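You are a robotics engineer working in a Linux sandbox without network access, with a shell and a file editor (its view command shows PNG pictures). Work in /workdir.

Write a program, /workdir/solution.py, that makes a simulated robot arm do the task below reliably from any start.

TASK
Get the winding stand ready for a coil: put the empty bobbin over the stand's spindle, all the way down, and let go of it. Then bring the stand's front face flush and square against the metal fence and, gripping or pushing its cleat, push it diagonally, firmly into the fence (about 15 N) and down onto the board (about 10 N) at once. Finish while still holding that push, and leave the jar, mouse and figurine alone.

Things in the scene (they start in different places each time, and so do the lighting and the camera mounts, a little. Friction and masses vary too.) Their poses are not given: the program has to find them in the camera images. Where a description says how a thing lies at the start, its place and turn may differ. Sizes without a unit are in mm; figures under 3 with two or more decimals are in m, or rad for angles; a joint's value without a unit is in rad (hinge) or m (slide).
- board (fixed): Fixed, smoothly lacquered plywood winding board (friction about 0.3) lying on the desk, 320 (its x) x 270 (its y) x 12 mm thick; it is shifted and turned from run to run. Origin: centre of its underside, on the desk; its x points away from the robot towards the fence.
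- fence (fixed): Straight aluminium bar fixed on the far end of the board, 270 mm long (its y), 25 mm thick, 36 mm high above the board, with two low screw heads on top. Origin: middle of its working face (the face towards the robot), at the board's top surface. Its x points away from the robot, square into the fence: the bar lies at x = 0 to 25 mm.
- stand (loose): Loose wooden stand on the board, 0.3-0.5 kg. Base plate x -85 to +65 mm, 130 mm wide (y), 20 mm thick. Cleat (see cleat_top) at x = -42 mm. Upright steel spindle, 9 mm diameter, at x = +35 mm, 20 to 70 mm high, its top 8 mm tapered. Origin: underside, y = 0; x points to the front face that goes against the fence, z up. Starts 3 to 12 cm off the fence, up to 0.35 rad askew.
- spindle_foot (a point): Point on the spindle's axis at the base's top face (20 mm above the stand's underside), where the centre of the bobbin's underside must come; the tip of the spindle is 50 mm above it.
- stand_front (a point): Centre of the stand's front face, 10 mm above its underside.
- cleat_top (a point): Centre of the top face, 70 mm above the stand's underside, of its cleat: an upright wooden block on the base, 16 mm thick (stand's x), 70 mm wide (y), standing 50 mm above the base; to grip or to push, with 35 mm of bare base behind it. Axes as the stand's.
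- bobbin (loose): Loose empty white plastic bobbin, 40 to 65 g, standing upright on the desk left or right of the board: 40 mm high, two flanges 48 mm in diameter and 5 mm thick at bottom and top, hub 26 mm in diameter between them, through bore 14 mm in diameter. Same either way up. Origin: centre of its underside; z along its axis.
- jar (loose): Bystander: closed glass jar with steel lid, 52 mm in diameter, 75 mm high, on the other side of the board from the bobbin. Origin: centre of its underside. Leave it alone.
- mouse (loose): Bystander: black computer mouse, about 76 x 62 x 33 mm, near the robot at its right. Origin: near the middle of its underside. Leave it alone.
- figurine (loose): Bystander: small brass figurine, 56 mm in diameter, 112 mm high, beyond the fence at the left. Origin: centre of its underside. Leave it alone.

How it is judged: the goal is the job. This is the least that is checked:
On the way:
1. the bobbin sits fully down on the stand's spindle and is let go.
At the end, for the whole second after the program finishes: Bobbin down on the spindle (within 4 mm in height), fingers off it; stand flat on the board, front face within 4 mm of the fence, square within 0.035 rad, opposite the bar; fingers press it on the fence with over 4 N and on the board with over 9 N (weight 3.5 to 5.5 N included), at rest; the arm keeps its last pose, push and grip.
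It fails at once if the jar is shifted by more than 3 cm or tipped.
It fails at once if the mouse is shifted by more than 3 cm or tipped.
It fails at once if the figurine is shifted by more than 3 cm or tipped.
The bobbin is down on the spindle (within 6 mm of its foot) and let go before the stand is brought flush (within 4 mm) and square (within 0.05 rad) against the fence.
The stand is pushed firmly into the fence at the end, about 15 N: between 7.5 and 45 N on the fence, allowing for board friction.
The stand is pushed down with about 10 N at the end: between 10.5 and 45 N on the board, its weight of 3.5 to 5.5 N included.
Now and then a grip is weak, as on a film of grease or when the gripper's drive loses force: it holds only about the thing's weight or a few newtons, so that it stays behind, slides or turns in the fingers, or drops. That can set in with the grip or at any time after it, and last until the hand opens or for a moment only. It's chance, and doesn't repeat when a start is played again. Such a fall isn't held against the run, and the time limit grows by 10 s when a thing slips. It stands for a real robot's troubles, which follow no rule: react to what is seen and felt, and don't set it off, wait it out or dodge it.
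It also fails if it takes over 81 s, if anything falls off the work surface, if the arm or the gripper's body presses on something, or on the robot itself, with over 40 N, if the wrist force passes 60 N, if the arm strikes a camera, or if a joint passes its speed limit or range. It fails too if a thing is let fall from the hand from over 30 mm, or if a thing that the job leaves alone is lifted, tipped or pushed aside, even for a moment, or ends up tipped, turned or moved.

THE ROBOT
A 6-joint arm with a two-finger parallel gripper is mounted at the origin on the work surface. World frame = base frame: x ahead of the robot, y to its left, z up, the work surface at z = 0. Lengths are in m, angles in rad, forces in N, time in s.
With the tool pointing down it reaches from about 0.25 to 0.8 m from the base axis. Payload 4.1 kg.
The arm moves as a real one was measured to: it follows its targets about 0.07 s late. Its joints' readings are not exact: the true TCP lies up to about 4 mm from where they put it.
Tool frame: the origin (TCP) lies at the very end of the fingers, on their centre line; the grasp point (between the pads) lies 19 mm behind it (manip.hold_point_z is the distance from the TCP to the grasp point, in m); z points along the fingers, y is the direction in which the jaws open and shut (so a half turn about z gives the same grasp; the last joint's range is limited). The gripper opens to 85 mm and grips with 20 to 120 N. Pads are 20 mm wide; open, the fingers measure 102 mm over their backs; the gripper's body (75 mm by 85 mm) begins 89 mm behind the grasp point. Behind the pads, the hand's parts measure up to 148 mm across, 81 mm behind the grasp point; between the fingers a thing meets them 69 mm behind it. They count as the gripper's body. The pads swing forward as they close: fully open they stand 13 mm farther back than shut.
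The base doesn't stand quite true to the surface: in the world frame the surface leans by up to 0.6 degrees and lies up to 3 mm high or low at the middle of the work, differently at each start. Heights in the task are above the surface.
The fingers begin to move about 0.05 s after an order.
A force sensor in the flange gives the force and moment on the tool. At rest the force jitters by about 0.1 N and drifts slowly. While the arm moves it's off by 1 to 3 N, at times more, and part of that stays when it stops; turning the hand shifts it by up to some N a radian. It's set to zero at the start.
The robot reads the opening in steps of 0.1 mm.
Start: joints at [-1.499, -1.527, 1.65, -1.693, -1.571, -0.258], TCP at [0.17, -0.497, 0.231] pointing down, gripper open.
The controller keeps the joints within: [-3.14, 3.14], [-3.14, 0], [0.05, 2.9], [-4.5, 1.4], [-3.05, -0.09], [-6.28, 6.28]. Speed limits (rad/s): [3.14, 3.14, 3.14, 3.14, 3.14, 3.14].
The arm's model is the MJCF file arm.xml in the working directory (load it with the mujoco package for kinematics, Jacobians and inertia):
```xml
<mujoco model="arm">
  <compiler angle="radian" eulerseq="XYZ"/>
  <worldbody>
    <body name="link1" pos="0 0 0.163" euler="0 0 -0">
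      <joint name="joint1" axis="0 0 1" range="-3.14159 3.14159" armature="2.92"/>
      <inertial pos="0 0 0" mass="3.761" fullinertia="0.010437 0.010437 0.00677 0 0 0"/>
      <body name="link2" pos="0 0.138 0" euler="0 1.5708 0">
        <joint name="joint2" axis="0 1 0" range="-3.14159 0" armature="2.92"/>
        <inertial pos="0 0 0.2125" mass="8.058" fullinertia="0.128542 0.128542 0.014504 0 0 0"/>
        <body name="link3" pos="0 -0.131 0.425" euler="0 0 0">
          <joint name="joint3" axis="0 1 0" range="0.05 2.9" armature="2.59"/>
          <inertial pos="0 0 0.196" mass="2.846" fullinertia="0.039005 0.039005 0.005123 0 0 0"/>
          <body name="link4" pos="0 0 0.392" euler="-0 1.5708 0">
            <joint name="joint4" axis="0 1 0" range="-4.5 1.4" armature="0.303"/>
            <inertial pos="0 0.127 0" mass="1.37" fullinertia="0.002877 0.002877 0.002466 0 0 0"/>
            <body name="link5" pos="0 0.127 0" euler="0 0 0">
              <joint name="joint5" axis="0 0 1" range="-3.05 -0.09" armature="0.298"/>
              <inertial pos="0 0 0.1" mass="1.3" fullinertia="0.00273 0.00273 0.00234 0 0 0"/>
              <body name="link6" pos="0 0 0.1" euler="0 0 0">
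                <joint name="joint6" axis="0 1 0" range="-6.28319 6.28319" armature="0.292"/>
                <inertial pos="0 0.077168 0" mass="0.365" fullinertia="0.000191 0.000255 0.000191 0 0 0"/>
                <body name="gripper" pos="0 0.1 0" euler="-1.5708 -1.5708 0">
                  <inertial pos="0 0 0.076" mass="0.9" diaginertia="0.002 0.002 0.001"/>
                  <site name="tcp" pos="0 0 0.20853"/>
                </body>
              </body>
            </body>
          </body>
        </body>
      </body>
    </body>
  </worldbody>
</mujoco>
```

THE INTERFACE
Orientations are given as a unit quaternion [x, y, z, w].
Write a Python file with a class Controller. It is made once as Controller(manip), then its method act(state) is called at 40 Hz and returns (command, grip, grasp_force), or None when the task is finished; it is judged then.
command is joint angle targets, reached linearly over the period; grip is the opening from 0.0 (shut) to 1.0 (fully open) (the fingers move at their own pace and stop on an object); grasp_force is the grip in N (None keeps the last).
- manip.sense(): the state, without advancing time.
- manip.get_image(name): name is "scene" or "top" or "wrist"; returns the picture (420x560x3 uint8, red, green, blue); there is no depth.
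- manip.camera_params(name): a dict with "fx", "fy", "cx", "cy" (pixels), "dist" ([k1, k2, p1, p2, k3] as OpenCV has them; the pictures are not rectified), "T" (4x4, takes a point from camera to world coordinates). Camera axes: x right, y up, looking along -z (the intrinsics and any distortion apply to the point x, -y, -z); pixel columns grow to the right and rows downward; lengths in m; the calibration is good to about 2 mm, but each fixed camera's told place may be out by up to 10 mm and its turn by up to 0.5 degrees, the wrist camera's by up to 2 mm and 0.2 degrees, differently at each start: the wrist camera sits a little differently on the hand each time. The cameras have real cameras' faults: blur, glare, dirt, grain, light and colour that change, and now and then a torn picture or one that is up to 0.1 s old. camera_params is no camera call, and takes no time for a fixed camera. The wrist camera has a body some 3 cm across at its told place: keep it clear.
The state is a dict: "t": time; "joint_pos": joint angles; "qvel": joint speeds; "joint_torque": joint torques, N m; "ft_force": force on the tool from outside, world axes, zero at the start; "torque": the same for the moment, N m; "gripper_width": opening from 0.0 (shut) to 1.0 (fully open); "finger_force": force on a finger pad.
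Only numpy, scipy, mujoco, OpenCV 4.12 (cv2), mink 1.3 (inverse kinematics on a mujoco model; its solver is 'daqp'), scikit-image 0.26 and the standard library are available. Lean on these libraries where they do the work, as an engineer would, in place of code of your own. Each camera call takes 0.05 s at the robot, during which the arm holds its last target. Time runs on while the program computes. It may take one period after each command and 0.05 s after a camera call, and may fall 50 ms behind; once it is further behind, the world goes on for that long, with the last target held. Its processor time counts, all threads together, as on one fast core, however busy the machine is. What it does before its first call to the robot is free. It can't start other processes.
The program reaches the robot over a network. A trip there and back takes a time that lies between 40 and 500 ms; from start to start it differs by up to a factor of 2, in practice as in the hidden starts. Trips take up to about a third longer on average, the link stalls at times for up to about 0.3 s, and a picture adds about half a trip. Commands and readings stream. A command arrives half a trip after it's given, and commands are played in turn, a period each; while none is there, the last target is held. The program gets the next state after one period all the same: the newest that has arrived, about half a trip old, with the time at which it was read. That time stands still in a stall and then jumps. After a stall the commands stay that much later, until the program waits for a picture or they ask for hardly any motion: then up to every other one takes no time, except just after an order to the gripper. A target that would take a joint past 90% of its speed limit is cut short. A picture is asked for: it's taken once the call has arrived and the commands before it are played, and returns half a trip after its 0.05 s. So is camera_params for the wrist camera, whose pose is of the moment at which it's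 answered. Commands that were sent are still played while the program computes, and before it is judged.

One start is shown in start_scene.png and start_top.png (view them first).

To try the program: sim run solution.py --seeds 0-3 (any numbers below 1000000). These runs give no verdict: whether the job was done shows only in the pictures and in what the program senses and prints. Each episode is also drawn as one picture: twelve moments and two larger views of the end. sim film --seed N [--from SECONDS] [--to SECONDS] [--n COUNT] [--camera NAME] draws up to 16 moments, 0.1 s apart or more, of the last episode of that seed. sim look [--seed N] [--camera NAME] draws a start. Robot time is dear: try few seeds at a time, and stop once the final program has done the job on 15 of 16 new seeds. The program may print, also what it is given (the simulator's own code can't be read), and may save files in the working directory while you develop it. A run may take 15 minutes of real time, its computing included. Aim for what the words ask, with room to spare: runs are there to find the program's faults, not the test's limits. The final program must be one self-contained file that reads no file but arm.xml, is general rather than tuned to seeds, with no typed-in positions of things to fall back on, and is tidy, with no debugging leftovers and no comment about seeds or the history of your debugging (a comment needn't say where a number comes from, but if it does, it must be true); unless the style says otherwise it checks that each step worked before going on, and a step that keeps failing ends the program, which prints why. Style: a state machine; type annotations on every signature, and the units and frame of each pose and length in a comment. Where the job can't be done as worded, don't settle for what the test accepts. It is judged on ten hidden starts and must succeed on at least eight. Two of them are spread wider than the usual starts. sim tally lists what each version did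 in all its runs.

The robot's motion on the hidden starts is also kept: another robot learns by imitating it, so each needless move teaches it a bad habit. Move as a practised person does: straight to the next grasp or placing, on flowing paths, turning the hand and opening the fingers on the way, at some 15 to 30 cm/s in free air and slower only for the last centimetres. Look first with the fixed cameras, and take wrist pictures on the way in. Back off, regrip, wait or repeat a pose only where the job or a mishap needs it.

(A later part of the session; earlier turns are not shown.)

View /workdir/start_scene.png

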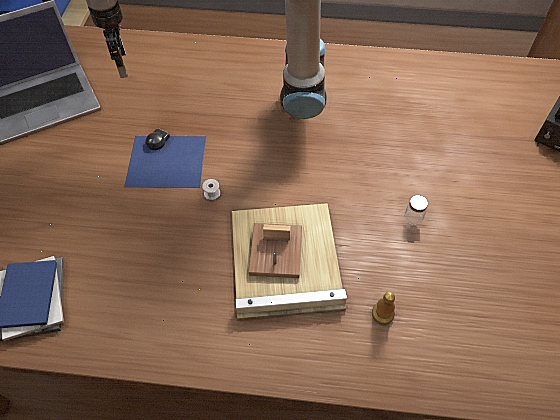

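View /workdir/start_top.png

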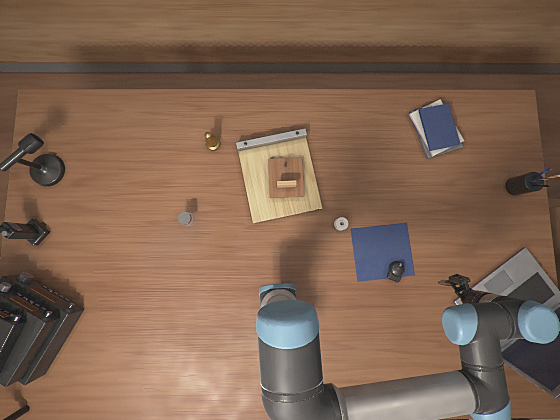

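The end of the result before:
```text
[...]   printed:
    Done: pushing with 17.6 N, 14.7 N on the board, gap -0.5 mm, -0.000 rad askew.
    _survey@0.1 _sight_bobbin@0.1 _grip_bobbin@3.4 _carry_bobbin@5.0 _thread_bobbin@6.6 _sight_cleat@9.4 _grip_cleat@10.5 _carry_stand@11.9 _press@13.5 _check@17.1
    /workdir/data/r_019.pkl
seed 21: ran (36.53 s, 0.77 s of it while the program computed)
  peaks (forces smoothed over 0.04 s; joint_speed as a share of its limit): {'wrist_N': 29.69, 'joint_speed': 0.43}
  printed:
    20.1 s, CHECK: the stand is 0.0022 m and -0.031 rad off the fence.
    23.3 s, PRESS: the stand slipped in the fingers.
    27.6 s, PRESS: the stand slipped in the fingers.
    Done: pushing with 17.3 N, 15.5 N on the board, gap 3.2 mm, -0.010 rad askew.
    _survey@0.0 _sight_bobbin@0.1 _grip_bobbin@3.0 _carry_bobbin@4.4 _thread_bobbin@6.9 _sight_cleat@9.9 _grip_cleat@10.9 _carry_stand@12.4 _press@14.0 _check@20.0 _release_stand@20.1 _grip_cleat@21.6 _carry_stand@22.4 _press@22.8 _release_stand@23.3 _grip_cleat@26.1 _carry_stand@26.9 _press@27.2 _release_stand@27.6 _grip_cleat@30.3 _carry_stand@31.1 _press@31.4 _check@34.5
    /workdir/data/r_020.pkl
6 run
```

```bash
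cd /workdir; python dev/view.py 20,15 press,check,carry_st 8 | head -120
```

View /workdir/pics/w.png

```text
20 0 fence_model [601.29  27.33  12.  ] -0.233 1.00
20 0 far_stand_model [499.92  95.17  12.  ] 1.328 0.81
20 1 fence_model [590.07  19.88  12.  ] -0.232 0.95
20 1 far_stand_model [501.21  95.35  12.  ] 1.303 0.90
20 2 bobbin_model [ 470.8  -365.04    2.04] 0.000 0.98
20 3 held_model [508.76 129.61 108.63] 0.000 0.93
20 3 stand_model [500.61  89.93  12.34] 1.306 0.98
20 4 stand_model [500.18  89.28  12.35] 1.308 0.87
20 4 bobbin_model [511.31 123.41  31.29] 0.000 0.96
20 4 fence_model [594.4   17.74  12.33] -0.232 0.69
20 5 stand_model [529.51  69.06  19.57] -0.253 0.77
20 5 fence_model [596.56  25.71  12.33] -0.216 1.00
20 6 stand_model [538.98  66.28   9.49] -0.250 0.75
20 6 fence_model [597.27  19.05   9.49] -0.218 0.96
20 7 stand_model [538.7   66.33  10.67] -0.247 0.60
20 8 stand_model [538.67  66.34  10.81] -0.248 0.67
20 9 stand_model [529.12  59.85  18.55] -0.210 0.66
20 9 fence_model [598.08  22.86   9.49] -0.218 1.00
20 10 stand_model [530.76  68.02  12.09] -0.223 0.57
20 11 stand_model [530.69  67.85  12.38] -0.222 0.57
20 12 stand_model [530.72  67.86  12.32] -0.223 0.56
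20 13 stand_model [529.23  59.84  17.63] -0.213 0.65
20 13 fence_model [597.29  19.04   9.49] -0.218 1.00
20 14 stand_model [530.63  67.88  11.91] -0.226 0.59
20 15 stand_model [530.62  67.77  11.85] -0.228 0.63
20 16 stand_model [530.67  67.97  11.73] -0.226 0.61
20 17 stand_model [531.53  67.31  18.16] -0.227 0.79
20 17 fence_model [597.24  18.82   9.49] -0.218 1.00
20 18 stand_model [536.62  58.95   9.15] -0.229 0.70
20 18 fence_model [597.74  19.78   9.15] -0.219 1.00
_carry_stand 12.38 [489.28  48.72  41.62] -0.263 [ 0.11 -0.01 -0.16] [-0.59  1.03  1.69] [ 1.82  6.84 -0.  ] 15.0 26.8
_carry_stand 12.58 [485.09  49.78  48.23] -0.332 [ 3.75 -1.04 -6.08] [-0.87  0.34 -4.46] [ 0.86 -3.14 -0.03] 15.0 26.4
_carry_stand 12.78 [472.46  53.94  48.35] -0.562 [11.16 -3.8  -0.35] [-0.07  1.46 -3.67] [ 0.28 -3.52 -0.09] 15.0 26.4
_carry_stand 12.97 [462.8   59.33  48.34] -0.812 [ 8.06 -4.78 -0.31] [-0.59  0.25 -3.42] [ 0.67 -3.41 -0.04] 15.0 26.4
_carry_stand 13.18 [459.58  65.02  48.34] -1.068 [ 2.25 -5.03 -0.29] [-0.68  0.86 -4.04] [ 0.78 -3.66 -0.09] 15.0 26.4
_carry_stand 13.38 [463.89  70.36  48.34] -1.323 [-4.4  -4.44 -0.29] [ 0.13  0.66 -4.04] [-0.1  -4.33 -0.06] 15.0 26.4
_carry_stand 13.58 [474.65  74.97  48.34] -1.572 [-9.78 -3.82 -0.3 ] [-0.23 -0.1  -3.54] [ 0.15 -4.09  0.03] 15.0 26.4
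_carry_stand 13.78 [486.13  78.12  48.34] -1.764 [-10.31  -2.67  -0.29] [ 0.52 -1.22 -4.26] [-0.19 -4.09  0.11] 15.0 26.4
_carry_stand 13.97 [488.59  78.73  48.33] -1.803 [-2.19 -0.43 -0.32] [ 1.7  -0.42 -3.22] [-1.21 -3.83 -0.04] 15.0 26.4
_press 14.17 [488.59  78.73  48.33] -1.803 [-0.34  0.04 -0.35] [ 0.51 -0.77 -4.  ] [-0.78 -3.85  0.04] 15.0 26.4
_press 14.60 [489.55  77.93  47.62] -1.798 [-1.3   0.82  0.38] [ 0.56 -0.71 -3.85] [-0.16  0.23  0.01] 15.0 26.4
_press 14.81 [492.93  75.13  45.11] -1.779 [-3.17  2.42  1.83] [-0.39 -0.84 -3.73] [ 0.53 -0.01  0.04] 15.0 26.4
_press 15.00 [495.33  73.14  43.33] -1.765 [-2.35  1.71  1.18] [ 0.37 -0.71 -3.72] [0.36 0.13 0.  ] 15.0 26.4
_press 15.20 [495.33  73.14  42.88] -1.765 [-0.37  0.02  0.09] [-0.04 -0.36 -3.85] [ 0.37 -0.06 -0.  ] 15.0 26.4
_press 15.41 [495.33  73.14  42.28] -1.765 [-0.32  0.04  0.18] [ 0.13 -0.43 -3.39] [ 0.37  0.05 -0.01] 15.0 26.6
_press 15.60 [495.33  73.14  41.68] -1.765 [-0.17  0.02  0.36] [ 0.13 -0.5  -1.96] [ 0.44  1.96 -0.02] 15.0 26.9
_press 15.79 [495.33  73.14  41.08] -1.765 [-0.14  0.07  0.49] [-1.92  0.92  1.29] [ 2.01  4.73 -0.12] 15.0 27.2
_press 15.99 [495.7   73.06  40.99] -1.765 [-0.44  0.24  0.27] [-6.11  2.04  8.8 ] [ 6.23 11.87 -0.25] 15.0 28.0
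_press 16.20 [495.96  73.06  41.09] -1.766 [-0.49  0.29  0.16] [-8.35  3.18 11.11] [ 9.47 15.02 -0.4 ] 15.0 28.3
_press 16.40 [496.2   73.14  41.17] -1.767 [-0.61  0.32  0.07] [-9.35  3.39 10.43] [10.18 14.23 -0.48] 15.0 28.1
_press 16.60 [496.41  73.27  41.23] -1.769 [-0.67  0.31  0.04] [-9.74  3.63  9.51] [10.89 13.58 -0.52] 15.0 28.0
_press 16.81 [496.61  73.41  41.27] -1.771 [-0.69  0.28  0.01] [-9.98  3.68  9.01] [11.04 13.03 -0.54] 15.0 28.0
_press 17.00 [496.81  73.57  41.29] -1.772 [-0.71  0.26  0.  ] [-9.57  3.74  8.32] [11.1  12.51 -0.57] 15.0 28.0
_press 17.20 [497.    73.75  41.3 ] -1.774 [-0.74  0.25 -0.02] [-10.24   3.78   8.54] [11.03 12.6  -0.59] 15.0 28.0
_press 17.40 [497.19  73.92  41.31] -1.776 [-0.74  0.25 -0.03] [-9.88  3.7   8.24] [11.19 12.08 -0.56] 15.0 27.9
_press 17.60 [497.38  74.09  41.31] -1.778 [-0.75  0.26 -0.02] [-10.34   3.66   8.16] [11.29 11.97 -0.59] 15.0 28.0
_press 17.80 [497.56  74.28  41.31] -1.780 [-0.75  0.26 -0.01] [-10.01   3.96   8.33] [11.3  12.26 -0.61] 15.0 28.0
_press 18.00 [497.74  74.47  41.3 ] -1.782 [-0.75  0.25 -0.  ] [-10.03   3.72   8.18] [11.34 11.92 -0.6 ] 15.0 28.0
_press 18.21 [497.93  74.66  41.3 ] -1.785 [-0.76  0.25 -0.03] [-10.41   4.03   8.45] [11.5  12.21 -0.6 ] 15.0 28.0
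_press 18.41 [498.11  74.85  41.3 ] -1.787 [-0.78  0.25 -0.05] [-10.31   3.64   8.48] [11.48 12.24 -0.58] 15.0 28.0
_press 18.60 [498.29  75.02  41.3 ] -1.789 [-0.77  0.29 -0.01] [-10.43   3.94   8.41] [11.57 12.18 -0.58] 15.0 28.0
_press 18.80 [498.47  75.2   41.3 ] -1.791 [-0.79  0.28 -0.03] [-10.68   3.66   8.61] [11.64 12.56 -0.58] 15.0 28.0
_press 19.00 [498.65  75.36  41.31] -1.792 [-0.83  0.26 -0.05] [-11.39   2.83   9.59] [12.13 13.09 -0.5 ] 15.0 28.1
_press 19.20 [498.77  75.42  41.33] -1.793 [-0.92  0.25 -0.08] [-13.84   1.73  11.02] [14.43 14.75 -0.28] 15.0 28.0
_press 19.41 [498.84  75.4   41.36] -1.793 [-0.96  0.27 -0.09] [-15.46   1.43  11.61] [15.86 15.64 -0.16] 15.0 28.0
_press 19.61 [498.9   75.39  41.39] -1.793 [-1.01  0.27 -0.12] [-15.94   1.36  11.44] [16.18 15.45 -0.15] 15.0 27.9
_press 19.81 [498.94  75.38  41.41] -1.793 [-1.06  0.26 -0.15] [-16.17   1.35  12.03] [16.65 15.64 -0.13] 15.0 27.9
_check 20.01 [498.96  75.38  41.43] -1.793 [-1.06  0.26 -0.14] [-16.2    1.53  11.76] [16.95 15.64 -0.14] 15.0 27.9
_carry_stand 22.56 [494.3   77.41  43.84] -1.817 [ 0.49 -0.02 -3.79] [ 1.17 -0.58  2.89] [-0.4   6.69 -0.07] 15.1 25.0
_carry_stand 22.76 [490.36  77.36  45.49] -1.789 [ 3.05  0.02 -1.27] [ 0.52 -0.33 -3.29] [-0.22 -0.51  0.02] 15.1 24.4
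_press 22.96 [490.36  77.36  45.49] -1.789 [-0.33  0.04 -0.3 ] [ 0.15 -1.29 -4.17] [ 0.31 -0.21  0.03] 15.1 24.4
_carry_stand 26.88 [489.8   77.31  41.16] -1.794 [0.09 0.01 0.03] [ 0.46 -0.24  1.03] [-0.64  4.82 -0.06] 15.0 27.1
_carry_stand 27.07 [490.07  77.15  46.35] -1.791 [-0.42  0.18 -4.96] [ 0.21 -0.45 -3.57] [-0.18  2.61 -0.04] 15.0 26.5
_press 27.27 [490.25  77.04  45.49] -1.789 [-0.24  0.08  0.22] [ 0.21 -0.74 -3.84] [-0.06  0.82  0.  ] 15.0 26.4
_carry_stand 31.16 [489.7   77.25  43.59] -1.799 [ 0.09 -0.   -2.63] [ 0.28 -0.76  1.97] [-0.05  5.83 -0.06] 15.0 26.9
_carry_stand 31.36 [490.25  76.81  45.49] -1.789 [-0.86  0.37 -1.08] [-0.32 -0.58 -3.86] [ 0.3  -0.55  0.  ] 15.0 26.3
_press 31.55 [490.25  76.81  45.49] -1.789 [-0.34  0.04 -0.29] [ 0.15 -0.68 -4.51] [ 0.26 -0.44 -0.01] 15.0 26.3
_press 31.98 [491.58  76.34  44.57] -1.787 [-1.66  0.52  0.58] [-0.3  -0.54 -4.46] [-0.08 -0.06 -0.01] 15.0 26.3
_press 32.18 [496.24  74.68  41.37] -1.782 [-4.23  1.45  2.39] [ 0.08 -0.59 -3.61] [ 0.07  0.54 -0.03] 15.0 26.2
_press 32.38 [497.58  74.22  40.4 ] -1.780 [-1.18  0.45  0.44] [-11.33   4.    16.39] [ 3.5   6.37 -0.14] 15.0 28.6
_press 32.58 [497.79  74.43  40.65] -1.782 [-0.86  0.44  0.16] [-18.32   5.92  22.01] [19.48 27.12 -0.76] 15.0 29.2
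_press 32.77 [497.97  74.73  40.88] -1.786 [-0.91  0.33 -0.  ] [-14.54   4.83  15.35] [16.27 20.57 -0.75] 15.0 28.4
_press 32.98 [498.16  74.98  40.99] -1.788 [-0.92  0.26 -0.08] [-12.29   3.89  11.22] [13.46 15.99 -0.66] 15.0 27.8
_press 33.17 [498.35  75.2   41.04] -1.791 [-0.93  0.23 -0.13] [-11.54   3.27   8.87] [12.34 13.65 -0.63] 15.0 27.6
_press 33.38 [498.53  75.41  41.05] -1.793 [-0.93  0.24 -0.13] [-11.05   3.52   8.36] [12.05 12.67 -0.64] 15.0 27.5
_press 33.58 [498.71  75.62  41.05] -1.795 [-0.95  0.24 -0.13] [-11.19   3.56   8.46] [11.97 12.78 -0.63] 15.0 27.5
_press 33.78 [498.87  75.77  41.06] -1.797 [-0.99  0.18 -0.13] [-13.26   1.83   9.51] [13.27 13.55 -0.4 ] 15.0 27.5
_press 33.98 [498.96  75.77  41.09] -1.797 [-1.07  0.2  -0.17] [-15.54   0.6   10.99] [15.23 15.1  -0.14] 15.0 27.6
_press 34.18 [499.02  75.76  41.11] -1.797 [-1.13  0.21 -0.2 ] [-16.37   0.84  11.3 ] [16.38 15.67 -0.1 ] 15.0 27.5
_press 34.38 [499.06  75.75  41.13] -1.797 [-1.12  0.2  -0.2 ] [-17.06   0.68  11.18] [16.83 15.56 -0.09] 15.0 27.4
_check 34.58 [499.08  75.74  41.15] -1.797 [-1.16  0.21 -0.22] [-17.06   0.99  11.32] [17.   15.5  -0.08] 15.0 27.4
_check 35.01 [499.08  75.74  41.15] -1.797 [-1.17  0.22 -0.23] [-17.27   1.23  11.06] [17.37 15.42 -0.09] 15.0 27.4
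15 0 fence_model [636.18  47.07  12.  ] -0.237 1.00
15 0 far_stand_model [483.75 132.    12.  ] 1.504 0.87
15 1 fence_model [642.27  49.    12.  ] -0.233 1.00
15 1 far_stand_model [483.46 134.24  12.  ] 1.510 0.87
15 2 bobbin_model [497.37 370.67  -0.23] -0.000 1.00
15 3 held_model [485.55 168.03 110.12] 0.000 0.92
15 3 stand_model [477.98 126.79  13.56] 1.523 0.86
15 4 stand_model [478.2  126.12  13.18] 1.525 0.85
15 4 bobbin_model [481.25 161.92  32.81] -0.000 0.93
15 5 stand_model [568.85  93.42  23.31] -0.237 0.93
15 5 fence_model [641.31  43.55  13.56] -0.245 1.00
15 6 stand_model [583.1   90.45  14.21] -0.235 0.95
15 6 fence_model [640.99  44.5   14.22] -0.244 0.96
_carry_stand 13.75 [476.35  83.98  48.06] -0.081 [-0.01  0.28 -5.77] [-0.23 -2.12  2.02] [-0.13  2.01  0.31] 15.0 26.4
_carry_stand 13.95 [477.12  83.39  49.24] -0.299 [-1.29  0.73 -4.21] [ 0.06 -2.63 -4.97] [-0.75 -5.3   0.34] 15.0 25.7
_carry_stand 14.13 [479.22  84.35  49.29] -0.557 [-2.74 -0.83 -0.32] [-0.24 -2.96 -4.68] [-0.98 -4.11  0.39] 15.0 25.7
_carry_stand 14.35 [483.52  86.82  49.35] -0.814 [-5.46 -2.92 -0.41] [-1.15 -1.59 -3.83] [ 0.13 -4.33  0.27] 15.0 25.6
_carry_stand 14.55 [490.63  90.37  49.4 ] -1.069 [-9.04 -4.42 -0.43] [-0.47 -1.92 -3.55] [ 0.05 -3.96  0.23] 15.0 25.6
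_carry_stand 14.75 [500.68  94.52  49.45] -1.320 [-12.87  -5.3   -0.45] [-1.01 -1.62 -6.27] [ 0.79 -5.77  0.2 ] 15.0 25.6
_carry_stand 14.95 [513.42  98.86  49.51] -1.566 [-16.45  -5.6   -0.44] [-0.07 -0.03 -5.61] [ 0.13 -5.06  0.05] 15.0 25.7
_carry_stand 15.14 [525.38 102.26  49.55] -1.763 [-17.    -4.88  -0.44] [ 0.87  0.49 -4.97] [-0.58 -4.21  0.01] 15.0 25.7
_carry_stand 15.34 [528.12 102.99  49.56] -1.806 [-6.46 -1.64 -0.41] [ 0.72  0.23 -4.85] [-0.46 -5.36 -0.07] 15.0 25.7
_press 15.55 [528.12 102.99  49.56] -1.806 [-0.5  -0.01 -0.41] [ 0.74  1.   -4.37] [-0.45 -4.35 -0.1 ] 15.0 25.7
_press 15.99 [529.7  102.68  49.04] -1.807 [-1.95  0.34  0.12] [ 0.74  0.88 -4.2 ] [-0.09 -0.02 -0.  ] 15.0 25.7
_press 16.19 [535.27 101.61  47.19] -1.810 [-5.28  1.    1.26] [ 0.94  1.32 -4.27] [-0.12 -0.16 -0.05] 15.0 25.7
_press 16.38 [540.86 100.53  45.35] -1.812 [-6.03  1.12  1.46] [ 0.5  -0.1  -4.59] [-0.31 -0.47  0.02] 15.0 25.7
_press 16.59 [543.24 100.07  44.56] -1.814 [-2.08  0.49  0.61] [-0.74 -0.1   1.49] [0.68 3.99 0.13] 15.0 26.1
_press 16.79 [543.28  99.68  44.54] -1.810 [-1.24  0.3  -0.16] [-20.52  -2.35  12.91] [19.19 16.76  1.18] 15.0 27.6
```

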